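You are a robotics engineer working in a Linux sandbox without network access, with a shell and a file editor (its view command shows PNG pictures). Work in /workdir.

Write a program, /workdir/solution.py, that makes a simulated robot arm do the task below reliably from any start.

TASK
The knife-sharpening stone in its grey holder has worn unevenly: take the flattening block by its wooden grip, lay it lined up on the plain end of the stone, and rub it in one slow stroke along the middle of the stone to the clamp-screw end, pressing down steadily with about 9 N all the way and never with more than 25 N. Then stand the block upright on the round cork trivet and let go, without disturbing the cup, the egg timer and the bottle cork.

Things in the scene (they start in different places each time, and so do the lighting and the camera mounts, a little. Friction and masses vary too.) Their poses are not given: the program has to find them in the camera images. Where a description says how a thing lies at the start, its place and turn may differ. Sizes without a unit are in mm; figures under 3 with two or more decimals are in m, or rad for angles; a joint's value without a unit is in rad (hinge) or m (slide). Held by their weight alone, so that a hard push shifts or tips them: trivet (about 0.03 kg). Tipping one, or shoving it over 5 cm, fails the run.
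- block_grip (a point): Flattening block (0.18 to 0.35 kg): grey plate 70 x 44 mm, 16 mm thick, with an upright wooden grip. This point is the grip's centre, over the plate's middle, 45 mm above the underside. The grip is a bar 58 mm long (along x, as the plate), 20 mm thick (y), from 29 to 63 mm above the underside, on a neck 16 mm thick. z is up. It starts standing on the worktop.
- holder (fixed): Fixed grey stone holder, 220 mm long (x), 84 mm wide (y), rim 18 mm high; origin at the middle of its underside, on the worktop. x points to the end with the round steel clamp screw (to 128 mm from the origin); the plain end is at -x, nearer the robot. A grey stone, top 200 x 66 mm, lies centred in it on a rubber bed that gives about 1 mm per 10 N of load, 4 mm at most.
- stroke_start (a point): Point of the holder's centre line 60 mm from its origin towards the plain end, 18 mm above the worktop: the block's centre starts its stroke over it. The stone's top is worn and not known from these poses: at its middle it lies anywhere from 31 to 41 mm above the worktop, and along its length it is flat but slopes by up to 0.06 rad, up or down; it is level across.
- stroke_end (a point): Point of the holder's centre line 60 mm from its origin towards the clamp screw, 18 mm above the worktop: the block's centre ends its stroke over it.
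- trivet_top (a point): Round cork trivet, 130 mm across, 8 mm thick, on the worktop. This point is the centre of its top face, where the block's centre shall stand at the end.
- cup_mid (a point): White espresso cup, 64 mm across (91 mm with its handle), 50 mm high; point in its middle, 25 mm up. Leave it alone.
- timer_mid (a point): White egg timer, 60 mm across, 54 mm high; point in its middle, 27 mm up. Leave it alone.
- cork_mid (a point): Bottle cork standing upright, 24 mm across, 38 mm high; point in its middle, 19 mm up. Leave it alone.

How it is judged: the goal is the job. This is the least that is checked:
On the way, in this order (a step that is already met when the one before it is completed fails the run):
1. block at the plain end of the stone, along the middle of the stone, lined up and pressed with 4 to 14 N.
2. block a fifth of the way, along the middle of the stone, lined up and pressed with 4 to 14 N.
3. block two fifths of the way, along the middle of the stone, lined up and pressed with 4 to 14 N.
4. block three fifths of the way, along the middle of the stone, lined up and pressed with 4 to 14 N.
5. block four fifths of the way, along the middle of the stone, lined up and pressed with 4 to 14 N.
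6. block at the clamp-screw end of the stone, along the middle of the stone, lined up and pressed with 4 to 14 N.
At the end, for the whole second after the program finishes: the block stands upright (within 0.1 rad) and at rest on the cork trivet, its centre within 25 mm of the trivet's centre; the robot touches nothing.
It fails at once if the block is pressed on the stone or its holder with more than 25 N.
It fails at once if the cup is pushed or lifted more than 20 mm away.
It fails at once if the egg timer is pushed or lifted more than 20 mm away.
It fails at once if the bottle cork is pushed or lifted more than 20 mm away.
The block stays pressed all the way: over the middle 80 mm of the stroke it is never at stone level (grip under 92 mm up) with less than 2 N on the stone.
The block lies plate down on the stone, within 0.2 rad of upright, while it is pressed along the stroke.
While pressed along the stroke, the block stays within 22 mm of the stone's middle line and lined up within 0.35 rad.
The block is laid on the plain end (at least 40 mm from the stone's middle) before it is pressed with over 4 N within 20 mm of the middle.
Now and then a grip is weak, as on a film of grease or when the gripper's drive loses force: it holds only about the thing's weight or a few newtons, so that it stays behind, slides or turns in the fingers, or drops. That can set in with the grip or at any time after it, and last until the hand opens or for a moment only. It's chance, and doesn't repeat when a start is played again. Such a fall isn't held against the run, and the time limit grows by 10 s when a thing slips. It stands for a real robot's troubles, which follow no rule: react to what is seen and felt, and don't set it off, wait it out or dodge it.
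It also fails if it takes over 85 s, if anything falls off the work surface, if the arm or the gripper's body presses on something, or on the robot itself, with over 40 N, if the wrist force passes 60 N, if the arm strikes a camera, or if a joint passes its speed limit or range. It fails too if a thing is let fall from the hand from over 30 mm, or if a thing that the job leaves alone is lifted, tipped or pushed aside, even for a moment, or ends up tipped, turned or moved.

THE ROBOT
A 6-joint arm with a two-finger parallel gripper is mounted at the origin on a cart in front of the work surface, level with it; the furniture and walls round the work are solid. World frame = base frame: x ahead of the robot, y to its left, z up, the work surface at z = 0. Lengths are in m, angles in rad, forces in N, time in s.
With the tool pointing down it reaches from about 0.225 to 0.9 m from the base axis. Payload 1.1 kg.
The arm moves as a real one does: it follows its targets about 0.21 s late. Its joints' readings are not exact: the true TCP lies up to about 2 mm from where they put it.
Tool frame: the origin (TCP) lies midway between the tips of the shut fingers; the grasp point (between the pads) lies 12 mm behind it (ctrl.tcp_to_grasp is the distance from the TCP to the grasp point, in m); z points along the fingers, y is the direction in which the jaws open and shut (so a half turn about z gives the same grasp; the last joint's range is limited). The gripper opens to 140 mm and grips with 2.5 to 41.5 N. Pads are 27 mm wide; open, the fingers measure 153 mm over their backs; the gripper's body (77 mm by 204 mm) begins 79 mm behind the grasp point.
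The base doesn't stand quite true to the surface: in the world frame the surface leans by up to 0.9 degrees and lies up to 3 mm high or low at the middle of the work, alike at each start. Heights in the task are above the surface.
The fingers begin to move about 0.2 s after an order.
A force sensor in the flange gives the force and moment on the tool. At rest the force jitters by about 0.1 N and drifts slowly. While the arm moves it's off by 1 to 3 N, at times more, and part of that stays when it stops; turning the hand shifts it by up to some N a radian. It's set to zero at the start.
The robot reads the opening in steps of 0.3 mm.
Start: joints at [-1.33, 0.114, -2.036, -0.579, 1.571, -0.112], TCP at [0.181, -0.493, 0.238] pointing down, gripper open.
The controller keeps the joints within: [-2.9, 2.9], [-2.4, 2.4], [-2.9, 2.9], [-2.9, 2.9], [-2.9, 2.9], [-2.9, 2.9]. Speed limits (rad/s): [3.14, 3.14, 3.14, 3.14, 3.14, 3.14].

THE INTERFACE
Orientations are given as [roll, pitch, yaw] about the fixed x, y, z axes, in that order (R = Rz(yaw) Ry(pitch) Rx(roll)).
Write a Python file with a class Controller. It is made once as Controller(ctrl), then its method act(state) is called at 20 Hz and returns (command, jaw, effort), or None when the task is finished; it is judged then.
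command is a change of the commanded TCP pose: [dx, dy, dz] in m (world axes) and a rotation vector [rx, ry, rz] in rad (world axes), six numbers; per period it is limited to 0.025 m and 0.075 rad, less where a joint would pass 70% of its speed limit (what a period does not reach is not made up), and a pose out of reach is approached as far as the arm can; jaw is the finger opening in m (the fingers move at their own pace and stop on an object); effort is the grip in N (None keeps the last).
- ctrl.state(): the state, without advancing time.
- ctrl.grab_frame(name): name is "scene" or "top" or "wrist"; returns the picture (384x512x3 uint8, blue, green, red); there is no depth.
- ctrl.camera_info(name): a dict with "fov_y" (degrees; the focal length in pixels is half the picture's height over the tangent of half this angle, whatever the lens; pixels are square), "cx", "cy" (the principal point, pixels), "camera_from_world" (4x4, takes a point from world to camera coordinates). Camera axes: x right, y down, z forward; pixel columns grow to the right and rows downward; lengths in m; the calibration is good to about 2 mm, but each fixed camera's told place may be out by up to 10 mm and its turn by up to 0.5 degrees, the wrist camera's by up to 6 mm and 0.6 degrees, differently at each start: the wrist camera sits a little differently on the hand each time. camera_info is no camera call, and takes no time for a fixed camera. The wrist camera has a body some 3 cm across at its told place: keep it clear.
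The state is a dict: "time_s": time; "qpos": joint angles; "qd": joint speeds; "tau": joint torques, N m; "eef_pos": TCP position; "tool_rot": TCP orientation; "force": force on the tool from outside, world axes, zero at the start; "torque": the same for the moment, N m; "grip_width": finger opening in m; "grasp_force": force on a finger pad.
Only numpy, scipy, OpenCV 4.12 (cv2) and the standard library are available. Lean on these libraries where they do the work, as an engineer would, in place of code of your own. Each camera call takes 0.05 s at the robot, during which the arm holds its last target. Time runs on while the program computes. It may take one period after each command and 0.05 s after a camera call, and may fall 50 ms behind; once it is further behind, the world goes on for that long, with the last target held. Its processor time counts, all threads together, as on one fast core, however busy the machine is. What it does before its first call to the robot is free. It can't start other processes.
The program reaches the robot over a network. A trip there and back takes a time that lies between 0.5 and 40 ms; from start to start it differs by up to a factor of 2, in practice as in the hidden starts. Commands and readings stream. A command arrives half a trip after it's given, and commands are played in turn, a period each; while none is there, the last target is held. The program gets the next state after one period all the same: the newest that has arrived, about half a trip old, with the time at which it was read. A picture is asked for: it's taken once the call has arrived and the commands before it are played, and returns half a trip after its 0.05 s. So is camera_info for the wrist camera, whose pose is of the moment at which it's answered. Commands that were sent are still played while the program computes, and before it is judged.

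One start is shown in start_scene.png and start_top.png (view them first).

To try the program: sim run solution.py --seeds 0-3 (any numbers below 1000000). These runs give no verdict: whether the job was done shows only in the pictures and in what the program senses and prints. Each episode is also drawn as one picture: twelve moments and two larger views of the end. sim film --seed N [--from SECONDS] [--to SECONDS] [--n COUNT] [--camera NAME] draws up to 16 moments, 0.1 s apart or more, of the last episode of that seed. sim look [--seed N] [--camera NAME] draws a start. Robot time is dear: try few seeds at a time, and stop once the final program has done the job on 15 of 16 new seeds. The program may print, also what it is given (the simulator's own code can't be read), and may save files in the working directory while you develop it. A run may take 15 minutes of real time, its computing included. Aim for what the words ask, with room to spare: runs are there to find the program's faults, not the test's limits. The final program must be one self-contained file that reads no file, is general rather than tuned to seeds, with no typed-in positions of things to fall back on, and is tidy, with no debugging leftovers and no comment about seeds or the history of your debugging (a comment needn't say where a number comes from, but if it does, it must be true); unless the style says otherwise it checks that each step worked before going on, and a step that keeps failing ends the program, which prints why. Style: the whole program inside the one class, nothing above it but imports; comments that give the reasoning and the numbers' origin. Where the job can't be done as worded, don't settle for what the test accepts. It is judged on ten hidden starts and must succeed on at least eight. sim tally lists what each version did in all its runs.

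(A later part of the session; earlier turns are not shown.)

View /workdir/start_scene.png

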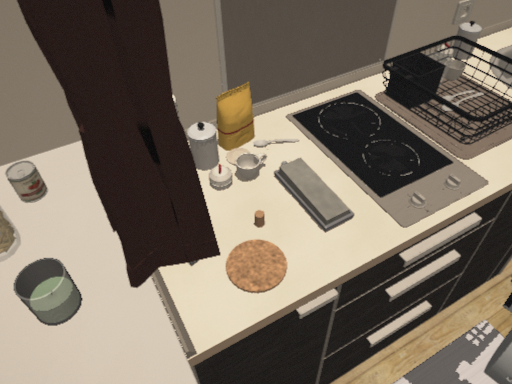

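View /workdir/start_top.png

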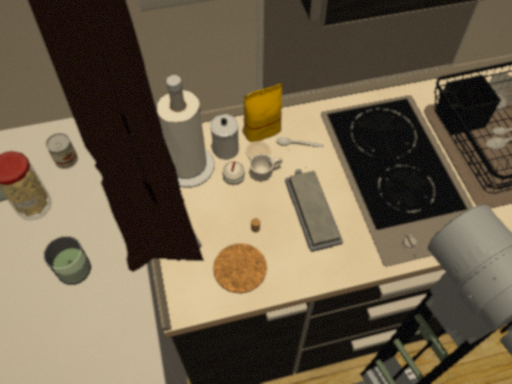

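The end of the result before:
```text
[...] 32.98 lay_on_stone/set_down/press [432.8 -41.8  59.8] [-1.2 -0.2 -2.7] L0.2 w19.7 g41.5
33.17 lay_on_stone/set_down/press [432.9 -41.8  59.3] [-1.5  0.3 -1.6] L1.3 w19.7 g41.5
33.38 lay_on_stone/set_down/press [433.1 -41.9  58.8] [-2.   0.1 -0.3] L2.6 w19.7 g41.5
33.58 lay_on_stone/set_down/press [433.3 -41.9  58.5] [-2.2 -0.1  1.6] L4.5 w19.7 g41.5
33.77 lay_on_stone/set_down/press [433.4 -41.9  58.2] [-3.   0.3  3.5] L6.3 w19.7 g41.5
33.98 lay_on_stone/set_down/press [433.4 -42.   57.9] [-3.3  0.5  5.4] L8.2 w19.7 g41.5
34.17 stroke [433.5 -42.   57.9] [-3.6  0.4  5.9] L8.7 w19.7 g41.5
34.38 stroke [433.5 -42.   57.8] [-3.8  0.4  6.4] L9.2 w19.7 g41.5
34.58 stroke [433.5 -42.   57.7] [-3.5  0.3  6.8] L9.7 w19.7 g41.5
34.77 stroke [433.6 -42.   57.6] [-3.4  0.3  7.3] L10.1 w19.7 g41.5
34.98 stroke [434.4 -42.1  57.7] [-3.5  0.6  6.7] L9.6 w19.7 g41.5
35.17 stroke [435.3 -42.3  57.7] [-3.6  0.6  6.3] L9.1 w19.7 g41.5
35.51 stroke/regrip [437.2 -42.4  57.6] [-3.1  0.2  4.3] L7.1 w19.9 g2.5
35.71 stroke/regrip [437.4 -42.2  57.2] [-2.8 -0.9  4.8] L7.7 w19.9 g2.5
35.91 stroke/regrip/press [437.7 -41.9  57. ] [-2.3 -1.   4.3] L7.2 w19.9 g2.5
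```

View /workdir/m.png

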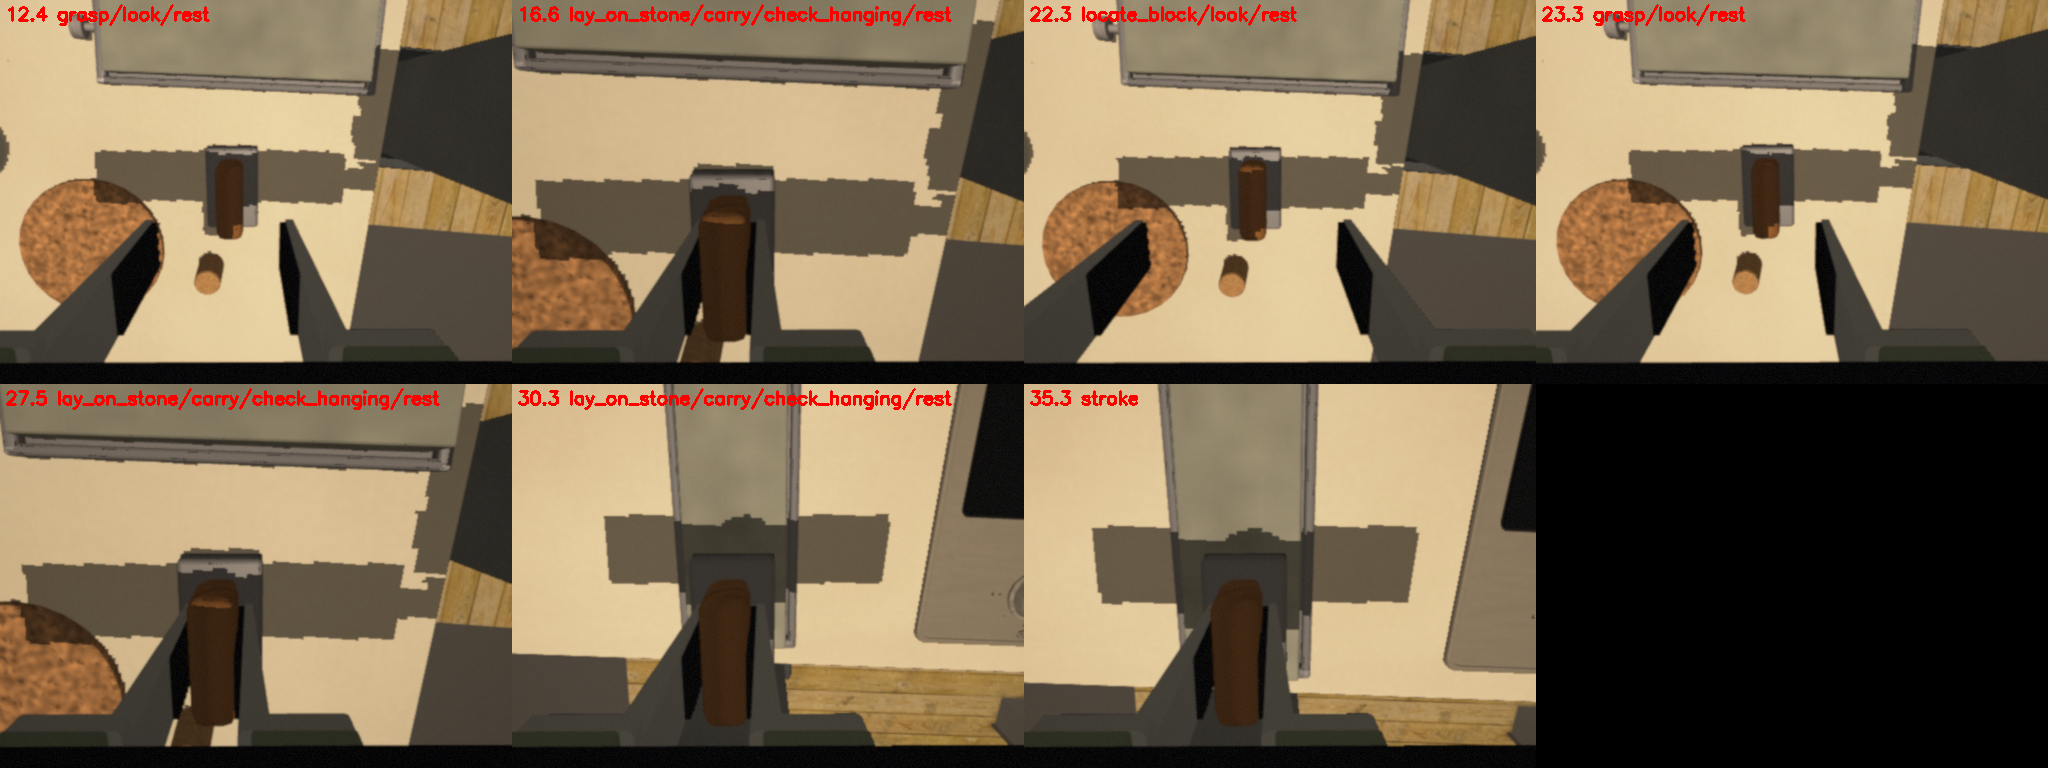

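```bash
cd /workdir; python3 show.py d/r0.pk 5 35 46; python3 - <<'E'
s=open('solution.py').read()
s=s.replace('''                middle = self.apply(self.frame(self.solids[name][0], est), points.mean(axis=0))
                camera = self.camera(view, est)
                moved = self.project(camera, middle + shifts) - self.project(camera, middle[None])
                step = self.contrast(view, name, px + moved[:, None], normals)
''','''                moved = self.apply(self.frame(self.solids[name][0], est), points) + shifts[:, None]
                step = self.contrast(view, name, self.project(self.camera(view, est), moved), normals)
''').replace("return p[:, :2] / p[:, 2:]","return p[..., :2] / p[..., 2:]")
a=s.index("    def track_block");b=s.index("    def find_scene")
s=s[:a]+'''    def bar_shift(self, view, held, xs, ys, zs):
        """By how much (tool frame) the bar is off a pose in the hand, among the shifts offered.

        The plate is left out: in the hand's shadow it is hard to tell from the stone. Shifts are
        given a small cost, so that a hidden or faint outline reads as no shift.
        """
        shifts = np.stack(np.meshgrid(xs, ys, zs), axis=-1).reshape(-1, 3)
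        est = {**self.est, "block": self.block_values(view.tool @ held)}
        score = self.match([view], ["bar"], est, shifts @ view.tool[:3, :3].T)
        size = np.linalg.norm(shifts, axis=1)
        return shifts[np.argmax(score - 0.12 * np.minimum(size / 0.005, 1) - 2 * size)]

'''+s[b:]
open('solution.py','w').write(s)
E
cat > trk.py <<'E'
import pickle,cv2,sys,time,numpy as np
from solution import Controller as C
np.set_printoptions(precision=1,suppress=True,linewidth=200)
log,pics,M,K,est=pickle.load(open(sys.argv[1],'rb'))
c=C.__new__(C);c.mount=M;c.K=K;c.build_model();ims=[]
ref=None
for tag,im,T,w,held,e in pics:
    if held is None: ref=None;continue
    c.est=e;v=c.make_view(im,T,w)
    r=np.arange(-4,4.1,.5)*1e-3
    if ref is None: d=c.bar_shift(v,held,r,r,r); ref=c.pose(d)@held; print('ref',d*1e3)
    t=time.time();d=c.bar_shift(v,ref,np.arange(-20,20.1,.5)*1e-3,0,np.arange(-8,36,1)*1e-3);t=time.time()-t
    ee={**e,'block':c.block_values(T@c.pose(d)@ref)}
    print(tag,d*1e3,'%.2f %.3f'%(c.match([v],['bar'],ee)[0],t))
    o=cv2.resize(cv2.undistort(im,K,np.array([-.03,0,0,0])),None,fx=2,fy=2)
    for p in c.outline(v,'bar',ee)[1]: cv2.circle(o,tuple(np.round(p*2+.5).astype(int)),1,(0,255,0),-1)
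    ims.append(o[280:740,300:560])
ims=ims[:24];ims+=[ims[0]*0]*(-len(ims)%8)
cv2.imwrite('m.png',np.vstack([np.hstack(ims[i:i+8]) for i in range(0,len(ims),8)]))
E
python3 trk.py d/r0.pk
```

View /workdir/m.png

```text
35.02 stroke [434.7 -42.2  57.7] [-3.3  0.4  6. ] L8.9 w19.7 g41.5
35.27 stroke [435.9 -42.4  57.7] [-3.7  0.3  6.1] L8.9 w19.7 g41.5
35.66 stroke/regrip [437.3 -42.3  57.2] [-2.5 -1.   4.3] L7.2 w19.9 g2.5
35.91 stroke/regrip/press [437.7 -41.9  57. ] [-2.3 -1.   4.3] L7.2 w19.9 g2.5
36.16 stroke/regrip/press [437.7 -41.7  56.6] [-2.2 -1.8  4.5] L7.3 w19.9 g2.5
36.41 stroke/regrip/press [437.8 -41.6  56.3] [-2.4 -1.7  4.5] L7.4 w19.9 g2.5
36.66 stroke/regrip/press [438.  -41.6  56.1] [-2.9 -1.4  4.9] L7.7 w19.9 g2.5
36.91 stroke/regrip/press [438.1 -41.5  55.8] [-2.6 -1.4  4.6] L7.5 w19.9 g2.5
37.16 stroke/regrip/press [438.1 -41.5  55.5] [-1.6 -1.6  4.7] L7.6 w19.9 g2.5
37.41 stroke/regrip/press [438.  -41.5  55.2] [-1.2 -1.5  5. ] L7.9 w19.9 g2.5
37.66 stroke/regrip/press [437.9 -41.5  54.9] [-0.6 -2.   4.7] L7.6 w19.9 g2.5
37.91 stroke/regrip/press [437.8 -41.5  54.6] [-0.8 -1.7  4.7] L7.6 w19.9 g2.5
38.16 stroke/regrip/press [437.8 -41.4  54.2] [-0.8 -1.8  4.8] L7.7 w19.9 g2.5
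38.41 stroke/regrip/press [437.7 -41.4  53.9] [-0.9 -1.8  4.7] L7.6 w19.9 g2.5
38.66 stroke/regrip/press [437.6 -41.4  53.6] [-0.5 -2.3  4.7] L7.6 w19.9 g2.5
38.91 stroke/regrip/press [437.6 -41.4  53.2] [-1.1 -2.1  4.7] L7.6 w19.9 g2.5
39.16 stroke/regrip/press [437.6 -41.4  52.9] [-0.9 -2.   4.7] L7.6 w19.9 g2.5
39.41 stroke/regrip/press [437.6 -41.4  52.6] [-0.9 -1.4  4.8] L7.7 w19.9 g2.5
39.66 stroke/regrip/press [437.6 -41.4  52.4] [-1.2 -1.7  5. ] L7.9 w19.9 g2.5
39.91 stroke/regrip/press [437.6 -41.4  52.1] [-1.5 -1.7  5.1] L8.0 w19.9 g2.5
40.16 stroke/regrip/press [437.7 -41.4  51.9] [-1.5 -2.1  5.2] L8.0 w19.9 g2.5
40.41 stroke/regrip/press [437.7 -41.4  51.6] [-1.5 -1.8  5. ] L7.9 w19.9 g2.5
40.66 stroke/regrip/press [437.7 -41.4  51.4] [-1.1 -2.2  5. ] L7.9 w19.9 g2.5
40.91 stroke/regrip/press [437.7 -41.5  51.1] [-2.  -1.7  5.9] L8.7 w19.9 g2.6
41.16 stroke/regrip/press [437.7 -41.5  50.9] [-2.4 -2.2  6.7] L9.5 w19.9 g3.4
41.41 stroke/regrip [437.7 -41.5  50.8] [-2.8 -1.8  7.3] L10.1 w19.9 g3.6
41.66 stroke/regrip [437.7 -41.4  50.8] [-2.8  0.1  7.7] L10.5 w20.5 g4.2
41.91 stroke/regrip/press [437.9 -41.1  50.8] [-1.6 -0.4  6.1] L9.0 w31.9 g3.1
42.16 stroke/regrip/close [437.9 -41.1  50.8] [-1.7 -0.5  6.4] L9.2 w31.9 g3.1
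42.41 stroke/regrip/close [437.9 -40.6  50.8] [-2.1  2.3  7.2] L10.1 w29.6 g3.5
42.66 stroke/regrip/close [437.7 -41.1  50.8] [-1.  -1.5  6.6] L9.5 w19.7 g42.1
42.99 stroke [437.7 -41.1  50.8] [-1.3 -1.1  6.3] L9.2 w19.7 g42.1
43.24 stroke [437.8 -41.1  50.8] [-2.1 -1.5  6.4] L9.2 w19.7 g42.0
43.49 stroke [437.8 -41.1  50.8] [-3.1 -1.7  6.9] L9.8 w19.7 g42.0
43.74 stroke [438.  -41.   50.6] [-3.7 -1.2  7.7] L10.5 w19.7 g42.1
43.99 stroke [438.3 -40.9  50.4] [-4.8 -1.2  9. ] L11.8 w19.7 g42.3
44.38 stroke [440.  -40.7  50.5] [-4.1 -0.6  7.9] L10.7 w19.7 g42.2
44.62 stroke [441.1 -40.5  50.5] [-3.9  0.4  7.1] L9.9 w19.7 g42.2
44.88 stroke [442.9 -40.3  50.5] [-4.2 -0.3  7.1] L9.9 w19.7 g42.3
ref [ 0.  1. -1.]
16.6 lay_on_stone/carry/check_hanging/rest [0. 0. 0.] 0.21 0.002
ref [-0.5  0.  -0.5]
27.5 lay_on_stone/carry/check_hanging/rest [0. 0. 0.] 0.15 0.003
30.3 lay_on_stone/carry/check_hanging/rest [-0.5  0.   0. ] 0.25 0.002
35.3 stroke [-0.5  0.   0. ] 0.25 0.002
42.9 stroke/regrip/close [-2.  0. -6.] 0.00 0.002
44.1 stroke [-2.  0. -6.] 0.00 0.002
```

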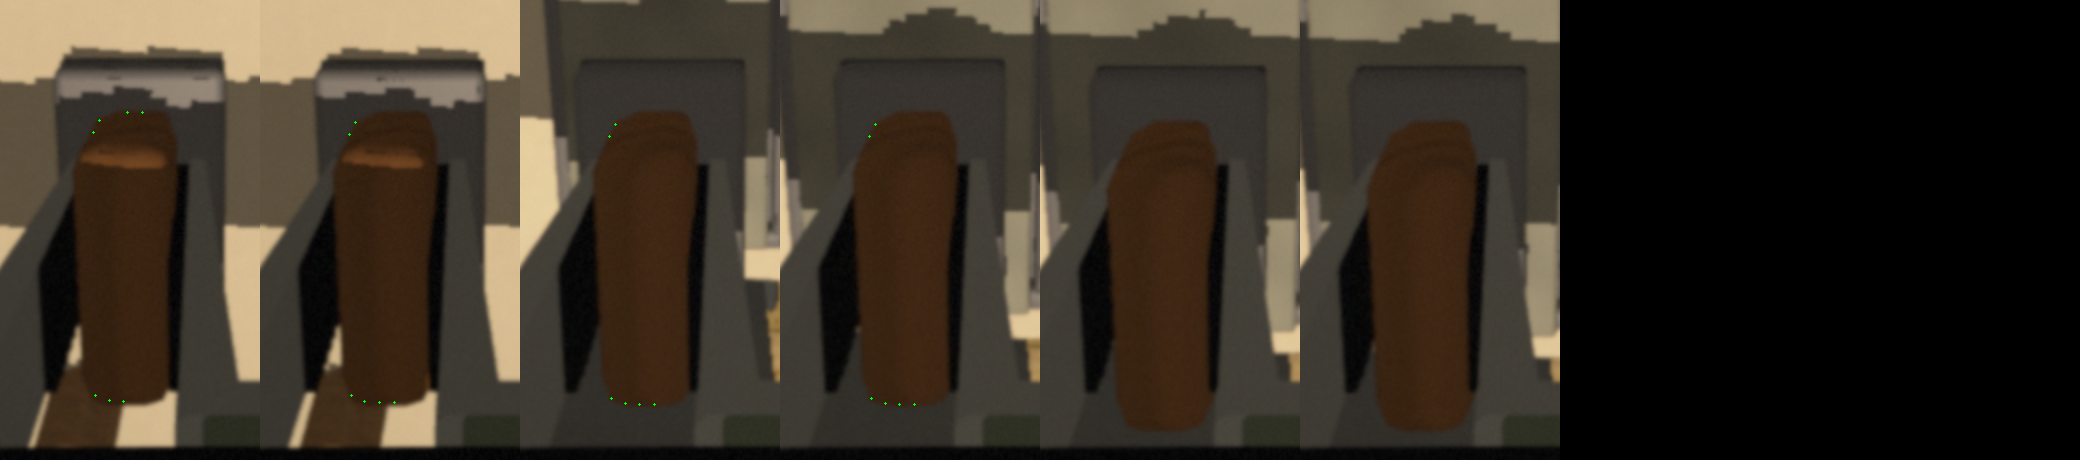

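```bash
cd /workdir; python3 - <<'E'
s=open('solution.py').read()
def rep(a,b):
    global s
    assert s.count(a)==1,(a,s.count(a)); s=s.replace(a,b)
rep('''            "neck": ("block"''','''            "held bar": ("block", bar, "wood", ()),  # seen from above, it covers the neck
            "neck": ("block"''')
rep('''        score = self.match([view], ["bar"], est, shifts @ view.tool[:3, :3].T)
        size = np.linalg.norm(shifts, axis=1)
        return shifts[np.argmax(score - 0.12 * np.minimum(size / 0.005, 1) - 2 * size)]
''','''        score = self.match([view], ["held bar"], est, shifts @ view.tool[:3, :3].T)
        size = np.linalg.norm(shifts, axis=1)
        best = np.argmax(score - 0.05 * np.minimum(size / 0.005, 1) - size)
        return shifts[best] * (score[best] > 0.5)
''')
rep('''        return self.make_view(self.ctrl.grab_frame("wrist"), self.tool(), self.state["grip_width"])
''','''        # Fingers that hold the block are beside its bar and don't hide it.
        opening = self.state["grip_width"] if self.held is None else None
        return self.make_view(self.ctrl.grab_frame("wrist"), self.tool(), opening)
''')
rep("        for side in (-1, 1):\n","        for side in () if opening is None else (-1, 1):\n")
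a=s.index("    def see_held");b=s.index("    # ------------------------------------------------------------------ geometry")
s=s[:a]+'''    def weak(self):
        """A sound grip reads the full force that was ordered."""
        return self.state["grasp_force"] < 0.8 * self.GRIP

    def slipped(self):
        """Whether the block has slid between the pads; if so, its new place is taken over."""
        shift = self.bar_shift(self.snap(), self.pose(self.sighting) @ self.held,
                               np.arange(-20, 20.1, 0.5) / 1000, 0, np.arange(-9, 36) / 1000)
        if np.linalg.norm(shift) < self.SLIP:
            return False
        self.held = self.pose(shift) @ self.held
        return True

'''+s[b:]
rep('''        self.held = np.linalg.inv(grasp)
        return square
''','''        if self.weak():
            self.jaw, self.width = width + 0.016, 0.0
            print(f"{self.state['time_s']:.1f} s: the grip is weak; closing again.")
            yield from self.rest()
            yield from self.close(width, self.step)
        self.held = np.linalg.inv(grasp)
        steps = np.arange(-3, 3.1, 0.5) / 1000
        self.sighting = self.bar_shift(self.snap(), self.held, steps, steps, steps)
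        return square
''')
rep('''        self.width = 0.0        # finger''','''        self.sighting = None    # how far from there the camera saw it just after the grasp
        self.width = 0.0        # finger''')
rep('''        if self.slipped():
            yield from self.set_down(below, 4.0)
            raise self.Setback("the block slid in the fingers")''','''        if self.slipped() or self.weak():
            yield from self.set_down(below, 4.0)
            raise self.Setback("the grip did not hold")''')
rep('''            if now - looked > (1.2 if error < 3 else 0.3):
                if self.slipped():''','''            if self.weak() or now - looked > (1.0 if error < 3 else 0.3):
                if self.slipped() or self.weak():''')
rep('''        for _ in range(8):
            yield from self.press_step(self.PRESS + 2)
''','''        plate = self.target[2, 3] - (np.linalg.inv(self.held)[2, 3] - 0.016)
        for _ in range(5):
            yield from self.press_step(self.PRESS)
        while self.target[2, 3] > plate + 0.0015 and self.load() < self.PRESS + 1:
            yield from self.step(self.raised(self.target, -0.004 * self.DT))
''')
rep("        self.held = self.see_held()\n","        self.slipped()  # takes note of how far the fingers went down\n")
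open('solution.py','w').write(s)
w=open('wrap.py').read()
w=w[:w.index("    def track_block")]+'''    def bar_shift(s,v,h,xs,ys,zs):
        d=super().bar_shift(v,h,xs,ys,zs)
        q=s.match([v],['held bar'],{**s.est,'block':s.block_values(v.tool@s.pose(d)@h)})[0]
        s.shifts.append('%.0f:%.1f:'%(s.state['time_s'],q)+('ref' if np.ndim(ys) else '')+('%g,%g,%g'%tuple(np.round(d*1e3,1)) if d.any() else ''));return d
'''
open('wrap.py','w').write(w)
t=open('trk.py').read().replace("'bar'","'held bar'").replace("make_view(im,T,w)","make_view(im,T,None)")
open('trk.py','w').write(t)
E
python3 trk.py d/r0.pk; cat solution.py wrap.py > dev.py; sim run dev.py --seeds 3
```

```text
ref [ 0.  0. -1.]
16.6 lay_on_stone/carry/check_hanging/rest [0. 0. 0.] 0.65 0.009
ref [-0.5  0.   0. ]
27.5 lay_on_stone/carry/check_hanging/rest [0. 0. 0.] 0.65 0.009
30.3 lay_on_stone/carry/check_hanging/rest [ 0.  0. -1.] 0.72 0.008
35.3 stroke [ 0.  0. -1.] 0.73 0.008
42.9 stroke/regrip/close [-1.  0. -8.] 0.64 0.008
44.1 stroke [-1.  0. -8.] 0.65 0.008
seed 3: ran (59.45 s, 1.47 s of it while the program computed)
  peaks (forces smoothed over 0.04 s; joint_speed as a share of its limit): {'wrist_N': 7.09, 'joint_speed': 0.54}
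  printed:
     7.6 block [ 0.4854  0.0847 -0.0001 -0.0007 -0.0002  1.6763] 0.96
    scene mount[-0.0011  0.0008  0.0004 -0.0022 -0.0023 -0.0041] table[-0.0001 -0.0118 -0.0014] trivet[0.6091 0.1574] holder[ 0.4919 -0.0387  0.0627] stone[ 0.0321 -0.038 ] block[ 0.4863  0.0853 -0.0001 -0.0006  0.0001  1.6744] [0.7  0.91 0.95]
     12.5 block [ 0.487   0.0851 -0.      0.0004  0.0001  1.6722] 0.95
     49.8 block [ 0.6161  0.1578  0.0105  0.0029 -0.0848  0.0597] 0.61
     57.7 block [ 0.5757  0.1494  0.006   0.0496 -0.0724  0.683 ] 0.23
    Stopped: the block is nowhere to be seen standing upright.
    d/r1.pk stroke load min 8.1 mean 8.9 max 9.6 sd 0.33 slope [ 0.0321 -0.0452] q6 max 1.67
    held checks (t:q:shift): 16:0.7:ref0,0,-0.5 17:0.7: 20:0.7:0,0,-1 24:0.7:-0.5,0,-2 26:0.7:-0.5,0,-2 27:0.7:-1.5,0,-1 28:0.7:-1,0,-2 29:0.7:-1,0,-2 30:0.7:-1.5,0,-2 31:0.7:-1.5,0,-2 32:0.7:-1.5,0,-2 33:0.7:-1.5,0,-2 34:0.7:-1.5,0,-2 35:0.7:-2,0,-2 36:0.7:-1.5,0,-2 37:0.7:-1.5,0,-2 38:0.7:-1.5,0,-2 40:0.7:-1.5,0,-2 42:0.6:-1.5,0,-1
seed 3 drawn, picture: /workdir/pics/film_13_3.png
1 run
```

```bash
cd /workdir; python3 show.py d/r1.pk 10 22 60
```

```bash
cd /workdir; python3 show.py d/r1.pk 100 36 60 >/dev/null
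```

View /workdir/m.png

```text
22.07 lay_on_stone/set_down/press [432.7 -41.6  60. ] [-1.1  0.3 -2.8] L0.1 w19.7 g41.5
22.57 lay_on_stone/set_down/press [433.  -41.7  58.7] [-2.   0.2  0. ] L3.0 w19.7 g41.5
23.07 lay_on_stone/set_down/press [433.2 -41.7  57.8] [-2.2  0.2  4. ] L6.9 w19.7 g41.5
23.57 stroke [433.1 -41.7  57.3] [-2.3  0.1  5.5] L8.4 w19.7 g41.5
24.07 stroke [433.  -41.7  56.9] [-2.   0.1  5.8] L8.7 w19.7 g41.5
24.65 stroke [435.1 -42.1  56.7] [-3.1  0.4  6.1] L9.0 w19.7 g41.5
25.15 stroke [438.3 -42.   56.6] [-3.6  0.4  6.4] L9.3 w19.7 g41.5
25.73 stroke [443.2 -41.7  56.5] [-4.3 -0.3  6.4] L9.2 w19.7 g41.5
26.23 stroke [447.3 -41.5  56.4] [-3.8  0.5  6.2] L9.1 w19.7 g41.5
26.82 stroke [452.1 -41.3  56.2] [-3.6 -0.3  6.1] L9.0 w19.7 g41.5
27.32 stroke [456.4 -41.   56.1] [-4.2 -0.3  6.2] L9.1 w19.7 g41.5
27.90 stroke [461.  -40.8  55.9] [-3.7 -0.3  5.9] L8.7 w19.7 g41.5
28.40 stroke [465.3 -40.5  55.7] [-3.5 -0.1  6.3] L9.1 w19.7 g41.5
28.98 stroke [469.9 -40.3  55.6] [-3.7 -0.3  6. ] L8.9 w19.7 g41.5
29.48 stroke [474.3 -40.   55.4] [-3.5  0.3  6.2] L9.1 w19.7 g41.5
30.07 stroke [478.8 -39.7  55.2] [-3.8 -0.2  6.4] L9.3 w19.7 g41.5
30.57 stroke [483.2 -39.4  55. ] [-3.7 -0.3  5.4] L8.3 w19.7 g41.5
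31.15 stroke [487.8 -39.2  54.8] [-3.2 -0.1  5.8] L8.7 w19.7 g41.5
31.65 stroke [492.2 -38.9  54.5] [-3.8 -0.1  5.8] L8.7 w19.7 g41.5
32.23 stroke [496.8 -38.6  54.3] [-3.4 -0.1  5.3] L8.2 w19.7 g41.5
32.73 stroke [501.4 -38.3  54.1] [-3.6  0.1  6.2] L9.1 w19.7 g41.5
33.32 stroke [505.9 -38.   53.9] [-3.3 -0.4  6.2] L9.1 w19.7 g41.5
33.90 stroke [511.2 -37.7  53.7] [-3.6  0.2  5.9] L8.8 w19.7 g41.5
34.40 stroke [515.  -37.5  53.5] [-3.8  0.   5.9] L8.7 w19.7 g41.5
34.98 stroke [520.1 -37.1  53.2] [-3.  -0.2  5.9] L8.8 w19.7 g41.5
35.48 stroke [524.  -36.9  53. ] [-3.6 -0.2  6.4] L9.3 w19.7 g41.5
36.07 stroke [528.9 -36.6  52.8] [-3.4 -0.1  5.9] L8.8 w19.7 g41.5
36.57 stroke [533.  -36.4  52.6] [-3.7  0.1  6.2] L9.0 w19.7 g41.5
37.15 stroke [537.8 -36.1  52.4] [-3.  -0.1  6.1] L9.0 w19.7 g41.5
37.65 stroke [542.  -35.8  52.2] [-2.8 -0.2  6.2] L9.1 w19.7 g41.5
38.23 stroke [546.6 -35.5  51.9] [-3.5 -0.6  5.9] L8.7 w19.7 g41.5
38.73 stroke/press [551.  -35.3  51.7] [-3.   0.1  5.6] L8.5 w19.7 g41.5
39.23 stand_on_trivet/carry [552.4 -35.2  51.7] [-0.3  0.1  0.9] L3.9 w19.7 g41.5
39.73 stand_on_trivet/carry/check_hanging/rest [552.5 -34.1  60.6] [-1.7 -0.  -3. ] L-0.0 w19.7 g41.5
40.32 stand_on_trivet/carry [553.1 -34.1  79.6] [-1.6  0.4 -3.2] L-0.2 w19.7 g41.5
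40.82 stand_on_trivet/carry [563.9   2.1  92.1] [-1.3 -0.7 -2.2] L0.8 w19.7 g41.5
41.32 stand_on_trivet/carry [595.5 111.2  91.8] [-0.6  0.3 -1.9] L1.1 w19.7 g41.5
41.90 stand_on_trivet/set_down [608.8 157.   91.9] [-1.5 -0.8 -2.7] L0.2 w19.7 g41.5
42.40 stand_on_trivet/set_down [609.6 157.9  79.7] [-1.8  1.2 -2.5] L0.5 w19.7 g41.5
42.90 stand_on_trivet/set_down [608.9 157.8  44.3] [-1.1  0.3 -2.7] L0.2 w19.7 g41.5
43.40 stand_on_trivet/set_down/rest [609.2 157.9  35.1] [-1.6 -0.3 -2.2] L0.8 w19.7 g41.5
43.90 stand_on_trivet/set_down/press [609.  157.8  34.2] [-1.5  0.2 -2.7] L-0.4 w19.7 g41.5
44.40 stand_on_trivet/set_down/press [608.9 157.8  32.6] [-1.4  0.1 -2.7] L-0.4 w19.7 g41.5
44.90 stand_on_trivet/set_down/press [609.  157.8  31. ] [-1.5  0.2 -3. ] L-0.6 w19.7 g41.5
45.40 stand_on_trivet/set_down/press [609.  157.8  29.3] [-1.4  0.2 -2.7] L-0.3 w19.7 g41.5
45.90 stand_on_trivet/set_down/press [609.  157.8  27.7] [-2.  -0.1 -1.7] L0.6 w19.7 g41.5
46.40 stand_on_trivet/set_down/press [609.6 157.9  27.5] [-4.2 -0.7  5.3] L7.5 w19.7 g41.5
46.90 stand_on_trivet/set_down/press [609.6 157.9  27.6] [-4.1 -0.8  5.4] L7.6 w19.7 g41.5
47.40 stand_on_trivet/set_down/press [609.6 157.9  27.6] [-2.7 -0.3  4. ] L6.2 w19.7 g41.5
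47.90 let_go/rest [608.9 157.8  27.6] [-1.3 -0.3  0.2] L2.5 w20.5 g0.0
48.40 let_go [608.6 157.9  28.9] [-1.1  0.6 -0.6] L1.8 w49.9 g0.0
48.90 let_go [609.1 157.9  76.8] [-1.6  0.3 -0.8] L1.6 w50.1 g0.0
49.40 locate_block/look/rest [609.3 158.  134.3] [-0.9  0.2  0.2] L2.6 w50.1 g0.0
50.11 locate_block [608.8 157.9 139.9] [-1.6 -0.3 -1.1] L1.2 w100.0 g0.0
50.61 locate_block/survey_views [610.2 158.1 214.4] [-1.5  0.4  0.4] L2.7 w100.0 g0.0
51.11 locate_block/survey_views [600.2 121.2 228.5] [-1.6  1.   0.3] L2.7 w100.0 g0.0
51.61 locate_block/survey_views [578.7  35.6 248.5] [-1.   0.9 -0.4] L2.0 w100.0 g0.0
52.11 locate_block/survey_views [555.2 -52.7 268.8] [-0.9  0.1 -0.3] L2.1 w100.0 g0.0
52.61 locate_block/survey_views/look/rest [543.6 -96.1 278.8] [-0.2  0.3 -0.2] L2.2 w100.0 g0.0
53.19 locate_block/survey_views [542.8 -98.  279.3] [ 0.2 -0.6 -0.2] L2.2 w100.0 g0.0
53.69 locate_block/survey_views [530.6 -70.1 278. ] [-0.5 -1.6 -1.1] L1.2 w100.0 g0.0
54.19 locate_block/survey_views [505.9 -12.2 276.2] [-0.4  1.   0.5] L2.9 w100.0 g0.0
54.69 locate_block/survey_views [479.   49.7 274. ] [ 0.   0.5 -1.3] L1.1 w100.0 g0.0
55.19 locate_block/survey_views/look/rest [461.2  88.6 272.4] [-0.4 -0.2 -1. ] L1.4 w100.0 g0.0
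55.77 locate_block/survey_views [459.5  93.2 273. ] [-1.5 -0.3 -0.3] L2.0 w100.0 g0.0
56.27 locate_block/survey_views [468.2  77.5 270.4] [-2.   1.  -0.6] L1.7 w100.0 g0.0
56.77 locate_block/survey_views [495.7  27.4 265.7] [-0.6 -1.3 -0.5] L1.8 w100.0 g0.0
57.27 locate_block/survey_views/look/rest [519.1 -14.4 263.5] [-2.  -1.  -1.1] L1.2 w100.0 g0.0
```

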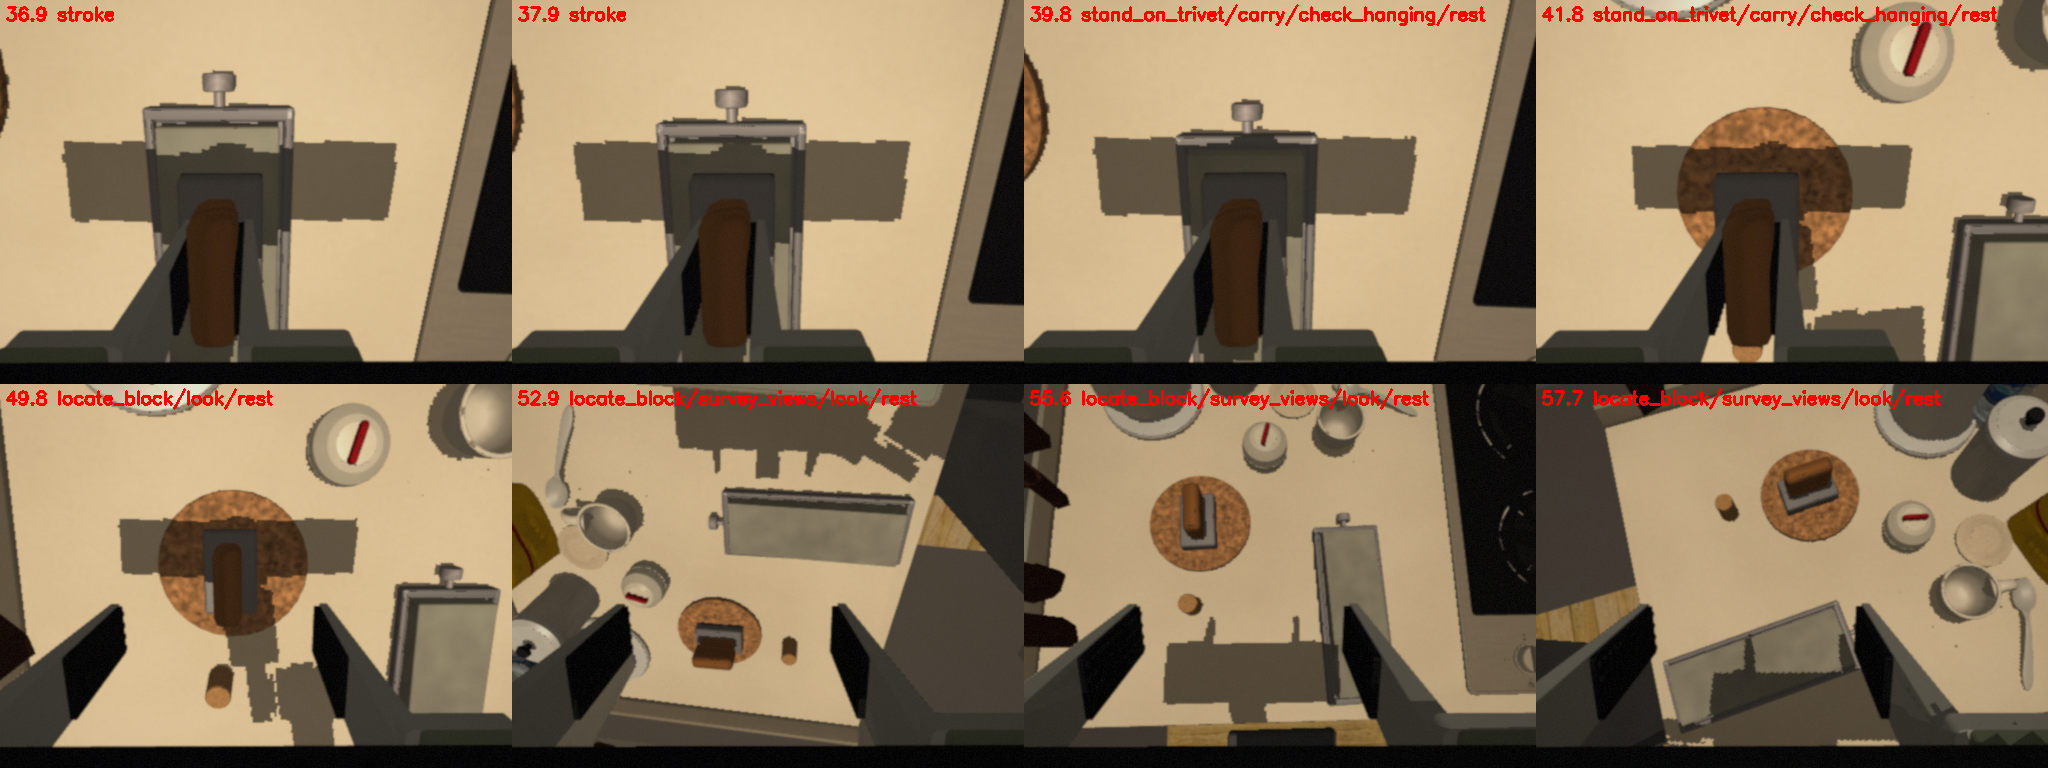

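```bash
cd /workdir; python3 - <<'E'
s=open('solution.py').read()
def rep(a,b):
    global s
    assert s.count(a)==1,(a,s.count(a)); s=s.replace(a,b)
rep('''        cue = view.cues[self.solids[name][2]]
        return self.sample(cue, px - 1.2 * normals) - self.sample(cue, px + 1.2 * normals)
''','''        """Step of the solid's cue across its outline, inside less outside."""
        def step(cue):
            return self.sample(cue, px - 1.2 * normals) - self.sample(cue, px + 1.2 * normals)

        own = step(view.cues[self.solids[name][2]])
        # On the trivet the plate stands out by being grey, not by being dark.
        return np.maximum(own, -step(view.cues["wood"])) if name == "plate" else own
''')
rep("    SLIP = 0.003          # a shift in the hand beyond the error of measuring it","    SLIP = 0.0045         # a sound grip gives by up to 3 mm under the stroke's load")
rep("steady + 1 if abs(self.load() - force) < 1.5 else 0","steady + 1 if -1.5 < self.load() - force < 4 else 0")
open('solution.py','w').write(s)
E
cat > fb.py <<'E'
import pickle,cv2,sys,time,numpy as np
from solution import Controller as C
np.set_printoptions(precision=4,suppress=True,linewidth=200)
ims=[]
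for f in sys.argv[1:]:
  log,pics,M,K,est=pickle.load(open(f,'rb'))
  c=C.__new__(C);c.mount=M;c.K=K;c.build_model()
  groups=[[p] for p in pics[3:] if p[4] is None and 'survey' not in p[0]]
  sv=[p for p in pics[3:] if 'survey' in p[0]]
  if sv: groups.append(sv[:3])
  for g in groups:
    c.est=dict(g[0][5]);vs=[c.make_view(p[1],p[2],p[3]) for p in g]
    t=time.time();q=c.find_block(vs);print(f,g[0][0],c.est['block'],'%.2f'%q,[round(c.match(vs,[n])[0],2) for n in c.BLOCK],'%.2f'%(time.time()-t))
    o=cv2.undistort(g[0][1],K,np.array([-.03,0,0,0]))
    for n in c.BLOCK:
      for p in c.outline(vs[0],n)[1]: cv2.circle(o,tuple(np.round(p).astype(int)),0,(0,255,0),-1)
    ims.append(o)
ims=ims[:16];ims+=[ims[0]*0]*(-len(ims)%4)
cv2.imwrite('m.png',np.vstack([np.hstack(ims[i:i+4]) for i in range(0,len(ims),4)]))
E
OMP_NUM_THREADS=1 python3 fb.py d/r0.pk d/r1.pk
```

View /workdir/m.png

```text
d/r0.pk 12.4 grasp/look/rest [ 0.487   0.0851 -0.      0.0004 -0.      1.6731] 0.95 [np.float64(0.94), np.float64(0.96)] 0.18
d/r0.pk 22.3 locate_block/look/rest [ 0.4879  0.0854 -0.      0.0006 -0.0001  1.6643] 0.94 [np.float64(0.95), np.float64(0.94)] 0.18
d/r0.pk 23.3 grasp/look/rest [ 0.4879  0.0854  0.      0.0006 -0.      1.6677] 0.96 [np.float64(0.95), np.float64(0.97)] 0.18
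d/r1.pk 12.5 grasp/look/rest [0.487  0.0851 0.     0.0004 0.     1.6719] 0.95 [np.float64(0.95), np.float64(0.96)] 0.18
d/r1.pk 49.8 locate_block/look/rest [ 0.6161  0.1578  0.0085  0.0011 -0.1052  0.0595] 0.74 [np.float64(0.72), np.float64(0.76)] 0.19
d/r1.pk 52.9 locate_block/survey_views/look/rest [ 0.5763  0.1493  0.0057  0.0412 -0.0613  0.65  ] 0.28 [np.float64(0.2), np.float64(0.36)] 0.45
```

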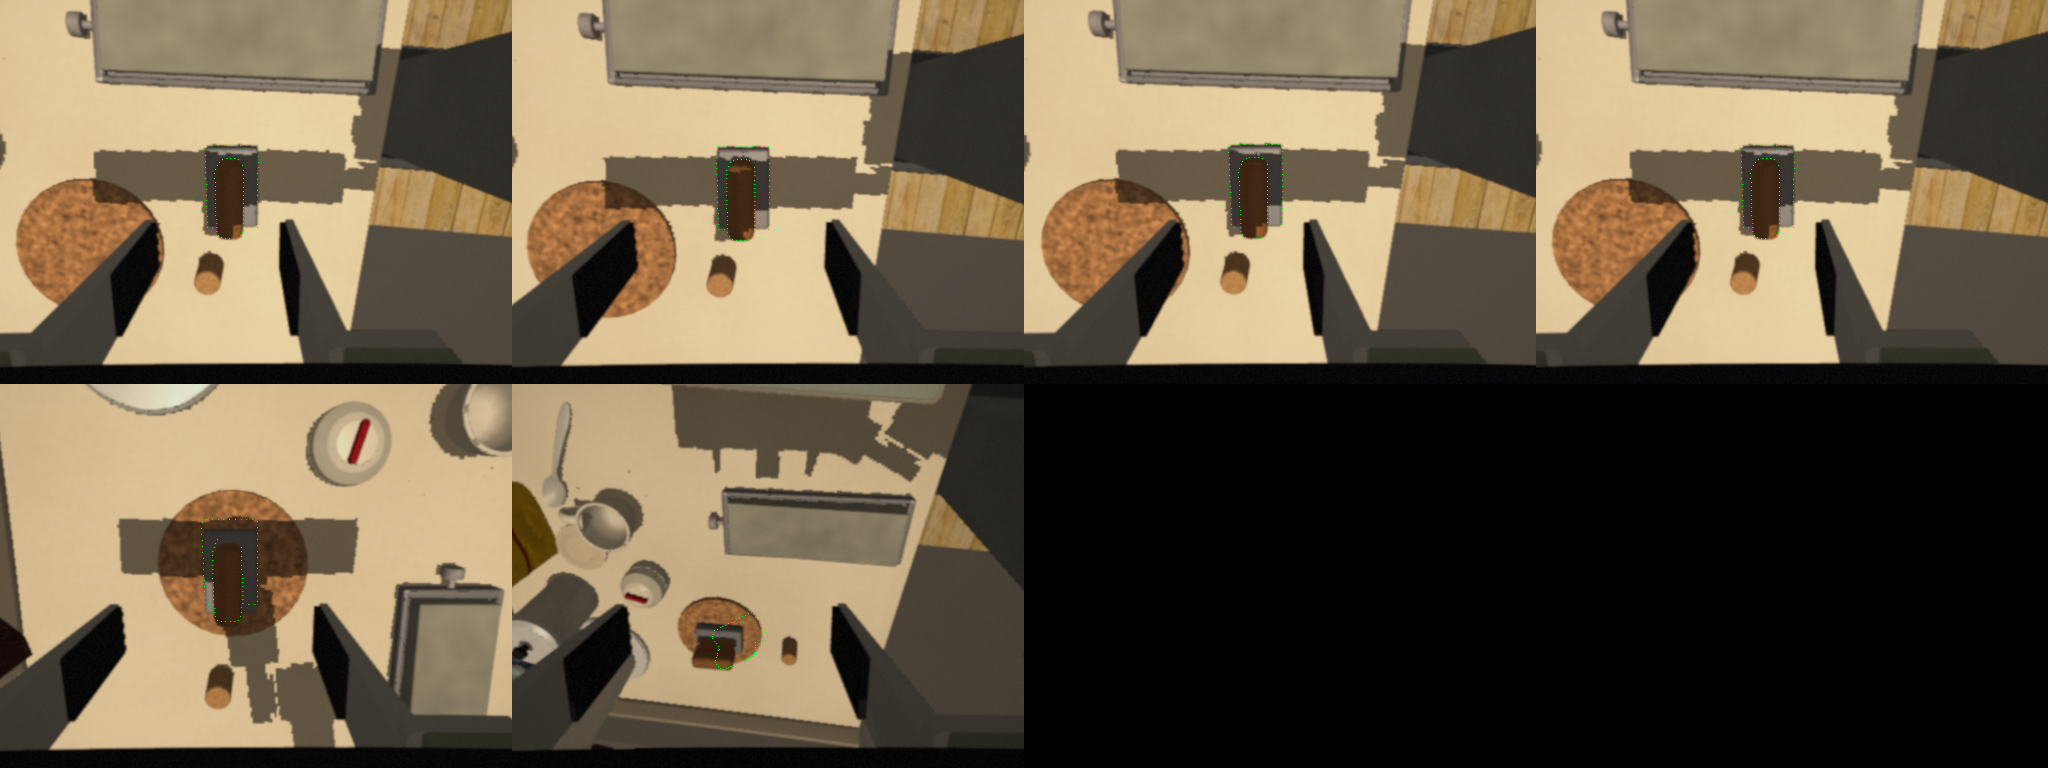

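```bash
cd /workdir; python3 - <<'E'
s=open('solution.py').read()
def rep(a,b):
    global s
    assert s.count(a)==1,(a,s.count(a)); s=s.replace(a,b)
rep('''        # On the trivet the plate stands out by being grey, not by being dark.
        return np.maximum(own, -step(view.cues["wood"])) if name == "plate" else own
''','''        if name != "plate":
            return own
        # Against cork the plate stands out by being grey, not by being dark.
        on_cork = self.sample(view.cues["wood"], px + 2.5 * normals) > 0.25
        return np.where(on_cork, -step(view.cues["wood"]), own)
''')
a=s.index("    def fit_block");b=s.index("    def bar_shift")
s=s[:a]+'''    def fit_block(self, views):
        """Refine the pose of a block that stands flat or, if that fits clearly worse, leans on an
        edge. Returns how well it fits."""
        flat = self.standing(self.est["block"][:2], self.est["block"][5])
        self.best_pose(views, self.BLOCK, "block", [flat], 0.0045)
        self.fit(views, self.BLOCK, ["block"], (3, 2), {"block": (flat, self.prior["block"][1])})
        quality, upright = self.match(views, self.BLOCK)[0], self.est["block"]
        if quality < self.SURE_MATCH:
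            loose = [1, 1, 0.004, 0.1, 0.1, 1]
            self.fit(views, self.BLOCK, ["block"], (8, 4, 2), {"block": (flat, loose)})
            leaning = self.match(views, self.BLOCK)[0]
            if leaning > quality + 0.12:
                return leaning
            self.est["block"] = upright
        return quality

    def block_places(self, views):
        """Where to try the block, and within what span: on the strongest patches of wood, at the
        worktop's level and at the stone's, then all over the trivet, where wood doesn't show."""
        layers = [self.wood_layer(view) for view in views]
        for view, layer in zip(views, layers):
            rim = self.project(self.camera(view) @ self.frame("trivet"), self.solids["trivet"][1])
            cv2.fillConvexPoly(layer, cv2.convexHull(rim.astype(np.int32)), 0)
        for level in (0, self.est["stone"][0]):
            score = self.blob_score(self.plan_map(views, layers, level + 0.045), 0.024, 0.025)
            for _ in range(2):
                place = self.peak(score)[1]
                yield place, 0.015
                cell = (place - self.WORK[:, 0] + self.MAP_MARGIN) / self.CELL
                cv2.circle(score, np.round(cell).astype(int), int(0.04 / self.CELL), 0, -1)
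        yield self.est["trivet"], 0.054

    def find_block(self, views):
        """Search for the block's outline; returns how well the best pose fits."""
        best = (-np.inf, None)
        for place, span in self.block_places(views):
            guesses = [self.standing(place, yaw) for yaw in np.arange(0, np.pi, np.pi / 20)]
            self.best_pose(views, self.BLOCK, "block", guesses, span)
            best = max(best, (self.fit_block(views), self.est["block"]), key=lambda pair: pair[0])
            if best[0] > self.SURE_MATCH:
                break
        self.est["block"] = best[1]
        return best[0]

'''+s[b:]
rep("    GOOD_MATCH = 0.7      # share of the block's outline that must show\n","    GOOD_MATCH, SURE_MATCH = 0.6, 0.8  # share of an outline that must show; that ends a search\n")
open('solution.py','w').write(s)
w=open('wrap.py').read()
w=w.replace('''    def fit_block(s,views):
        q=super().fit_block(views);print(''','''    def fit_block(s,views):
        q=super().fit_block(views)
        if q>.45: print(''').replace("'%.2f'%q);return q","'%.2f'%q)\n        return q")
open('wrap.py','w').write(w)
E
OMP_NUM_THREADS=1 python3 fb.py d/r0.pk d/r1.pk; cat solution.py wrap.py > dev.py; sim run dev.py --seeds 0-2
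```

```text
d/r0.pk 12.4 grasp/look/rest [ 0.487   0.0851 -0.      0.0004 -0.      1.674 ] 0.95 [np.float64(0.94), np.float64(0.96)] 0.07
d/r0.pk 22.3 locate_block/look/rest [ 0.488   0.0854  0.      0.0006 -0.0001  1.6672] 0.94 [np.float64(0.95), np.float64(0.93)] 0.06
d/r0.pk 23.3 grasp/look/rest [ 0.488   0.0854 -0.      0.0006 -0.      1.6697] 0.95 [np.float64(0.95), np.float64(0.96)] 0.07
d/r1.pk 12.5 grasp/look/rest [ 0.487   0.0851 -0.      0.0005  0.      1.6748] 0.95 [np.float64(0.94), np.float64(0.96)] 0.06
d/r1.pk 49.8 locate_block/look/rest [ 0.6078  0.1573  0.008  -0.0001  0.0003  0.0633] 0.86 [np.float64(0.78), np.float64(0.95)] 0.70
d/r1.pk 52.9 locate_block/survey_views/look/rest [ 0.6068  0.159   0.008   0.0003 -0.0002  0.0647] 0.75 [np.float64(0.55), np.float64(0.93)] 1.86
seed 0: ran (47.63 s, 1.52 s of it while the program computed)
  peaks (forces smoothed over 0.04 s; joint_speed as a share of its limit): {'wrist_N': 8.71, 'joint_speed': 0.54}
  printed:
     7.6 block [0.6498 0.1805 0.     0.0003 0.0003 0.427 ] 0.97
    scene mount[ 0.001   0.0047  0.0023 -0.0003 -0.0055  0.    ] table[ 0.0005 -0.0172 -0.0057] trivet[0.4855 0.2202] holder[ 0.5058 -0.042  -0.2714] stone[ 0.034  -0.0158] block[ 0.6488  0.18   -0.     -0.0005  0.0003  0.423 ] [0.74 0.98 0.97]
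     10.1 block [ 0.6508  0.178  -0.     -0.0002  0.0001  0.4037] 0.97
     45.4 block [ 0.4852  0.2216  0.008   0.0002 -0.      2.8766] 0.91
    Done: the block stands 1 mm from the trivet's centre.
    d/r2.pk stroke load min 7.8 mean 9.0 max 10.5 sd 0.41 slope [ 0.034  -0.0168] q6 max 1.67
    held checks (t:q:shift): 13:0.8:ref0.5,0.5,-2.5 14:0.8: 17:0.8:0,0,-1 22:0.8: 23:0.8: 24:0.9: 25:0.9: 26:0.8: 27:0.9: 28:0.9: 29:0.8: 30:0.8:0,0,-1 31:0.8: 32:0.8:0,0,-1 33:0.9: 34:0.9: 35:0.8: 37:0.8: 39:0.8:
seed 1: ran (59.88 s, 1.4 s of it while the program computed)
  peaks (forces smoothed over 0.04 s; joint_speed as a share of its limit): {'wrist_N': 7.87, 'joint_speed': 0.54}
  printed:
     7.6 block [0.648  0.2376 0.     0.0013 0.0002 0.7193] 0.93
    scene mount[-0.0035  0.0042  0.0015  0.0001 -0.004  -0.0024] table[-0.0004 -0.0092 -0.0025] trivet[0.437  0.1314] holder[0.6057 0.01   0.2824] stone[ 0.0384 -0.0501] block[ 0.6466  0.2365 -0.      0.0002  0.0003  0.7069] [0.81 0.95 0.92]
     10.4 block [ 0.6481  0.2344  0.     -0.001   0.      0.7042] 0.98
    20.1 s: the stroke needs a square grasp; grasping again.
     21.8 block [ 0.5477 -0.005   0.0415  0.0003  0.0497  0.2922] 0.84
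     22.8 block [ 0.5478 -0.005   0.0414 -0.0005  0.05    0.2899] 0.87
     57.8 block [ 0.4364  0.1331  0.008  -0.0007  0.0003  0.2955] 0.81
    Done: the block stands 2 mm from the trivet's centre.
    d/r4.pk stroke load min 7.8 mean 9.0 max 11.0 sd 0.46 slope [ 0.0384 -0.0494] q6 max 1.67
    held checks (t:q:shift): 14:0.8:ref-0.5,-1.5,-0.5 15:0.8: 17:0.8: 25:0.6:ref0,-1.5,-2 26:0.7: 27:0.6: 33:0.7: 34:0.7: 35:0.7: 36:0.7: 37:0.7: 38:0.7: 39:0.7: 40:0.7: 41:0.7: 42:0.7: 43:0.7: 44:0.7: 45:0.7: 46:0.7: 48:0.7: 50:0.6:
seed 2: ran (49.82 s, 1.32 s of it while the program computed)
  peaks (forces smoothed over 0.04 s; joint_speed as a share of its limit): {'wrist_N': 7.51, 'joint_speed': 0.54}
  printed:
     7.6 block [ 0.6128  0.2236 -0.     -0.0001  0.0002  1.7485] 0.97
    scene mount[-0.0007  0.0063  0.0038  0.0035  0.0039 -0.0003] table[ 0.0013 -0.0162 -0.0014] trivet[0.4871 0.2025] holder[ 0.571 -0.048 -0.238] stone[0.0349 0.0237] block[ 0.6121  0.2219 -0.      0.0004  0.0003  1.7548] [0.94 0.93 0.95]
     12.1 block [ 0.6134  0.2197 -0.      0.0004 -0.0003  1.7728] 0.98
     47.8 block [ 0.488   0.2031  0.008  -0.0001 -0.0001  2.8965] 0.86
    Done: the block stands 1 mm from the trivet's centre.
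    d/r3.pk stroke load min 8.1 mean 9.0 max 11.0 sd 0.46 slope [0.0349 0.018 ] q6 max 1.67
    held checks (t:q:shift): 15:0.7:ref0.5,-0.5,0.5 16:0.8: 19:0.7: 24:0.8: 25:0.7: 26:0.7: 27:0.7: 28:0.7: 29:0.7: 30:0.7: 31:0.7: 32:0.7: 33:0.7: 34:0.7: 35:0.7: 36:0.7: 37:0.7: 39:0.7: 41:0.7:
seed 0 drawn, picture: /workdir/pics/film_16_0.png
seed 1 drawn, picture: /workdir/pics/film_16_1.png
seed 2 drawn, picture: /workdir/pics/film_16_2.png
3 run
```

View /workdir/pics/film_16_1.png

```bash
cd /workdir; cat > probe5.py <<'E'
E
python3 - <<'E'
s=open('probe4.py').read()
s=s[:s.index("        yield from s.move((.52,.11")]+'''        yield from s.move((.55,.22,.14),D(0))
        yield from s.move((.55,.22,.025),D(0),.1)
        yield from s.creep(np.array([0,.0008,0]),85)
'''
open('probe5.py','w').write(s.replace(",.14,None",",.03,None"))
E
sim run probe5.py --seeds 12
```

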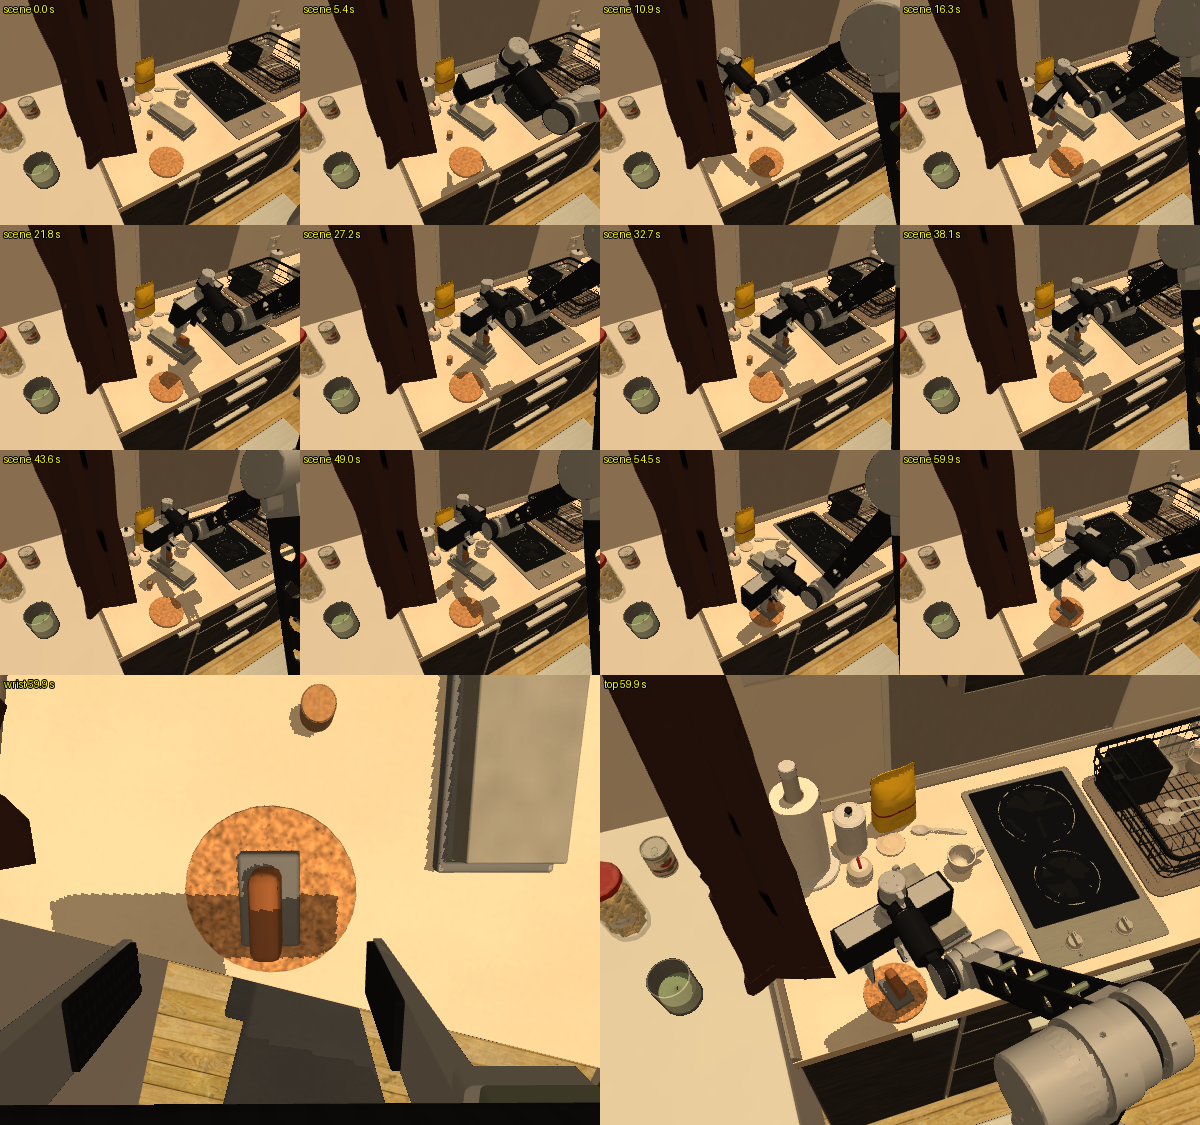

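```text
seed 12: ran (13.17 s)
  peaks (forces smoothed over 0.04 s; joint_speed as a share of its limit): {'wrist_N': 0.26, 'joint_speed': 0.2}
  printed:
    free to [0.55017108 0.28356552 0.02573813] [ 0.35430331 -0.13127501 -0.72699455] [0.27124239 0.28937262 0.32968307]
seed 12 drawn, picture: /workdir/pics/film_17_12.png
1 run
```

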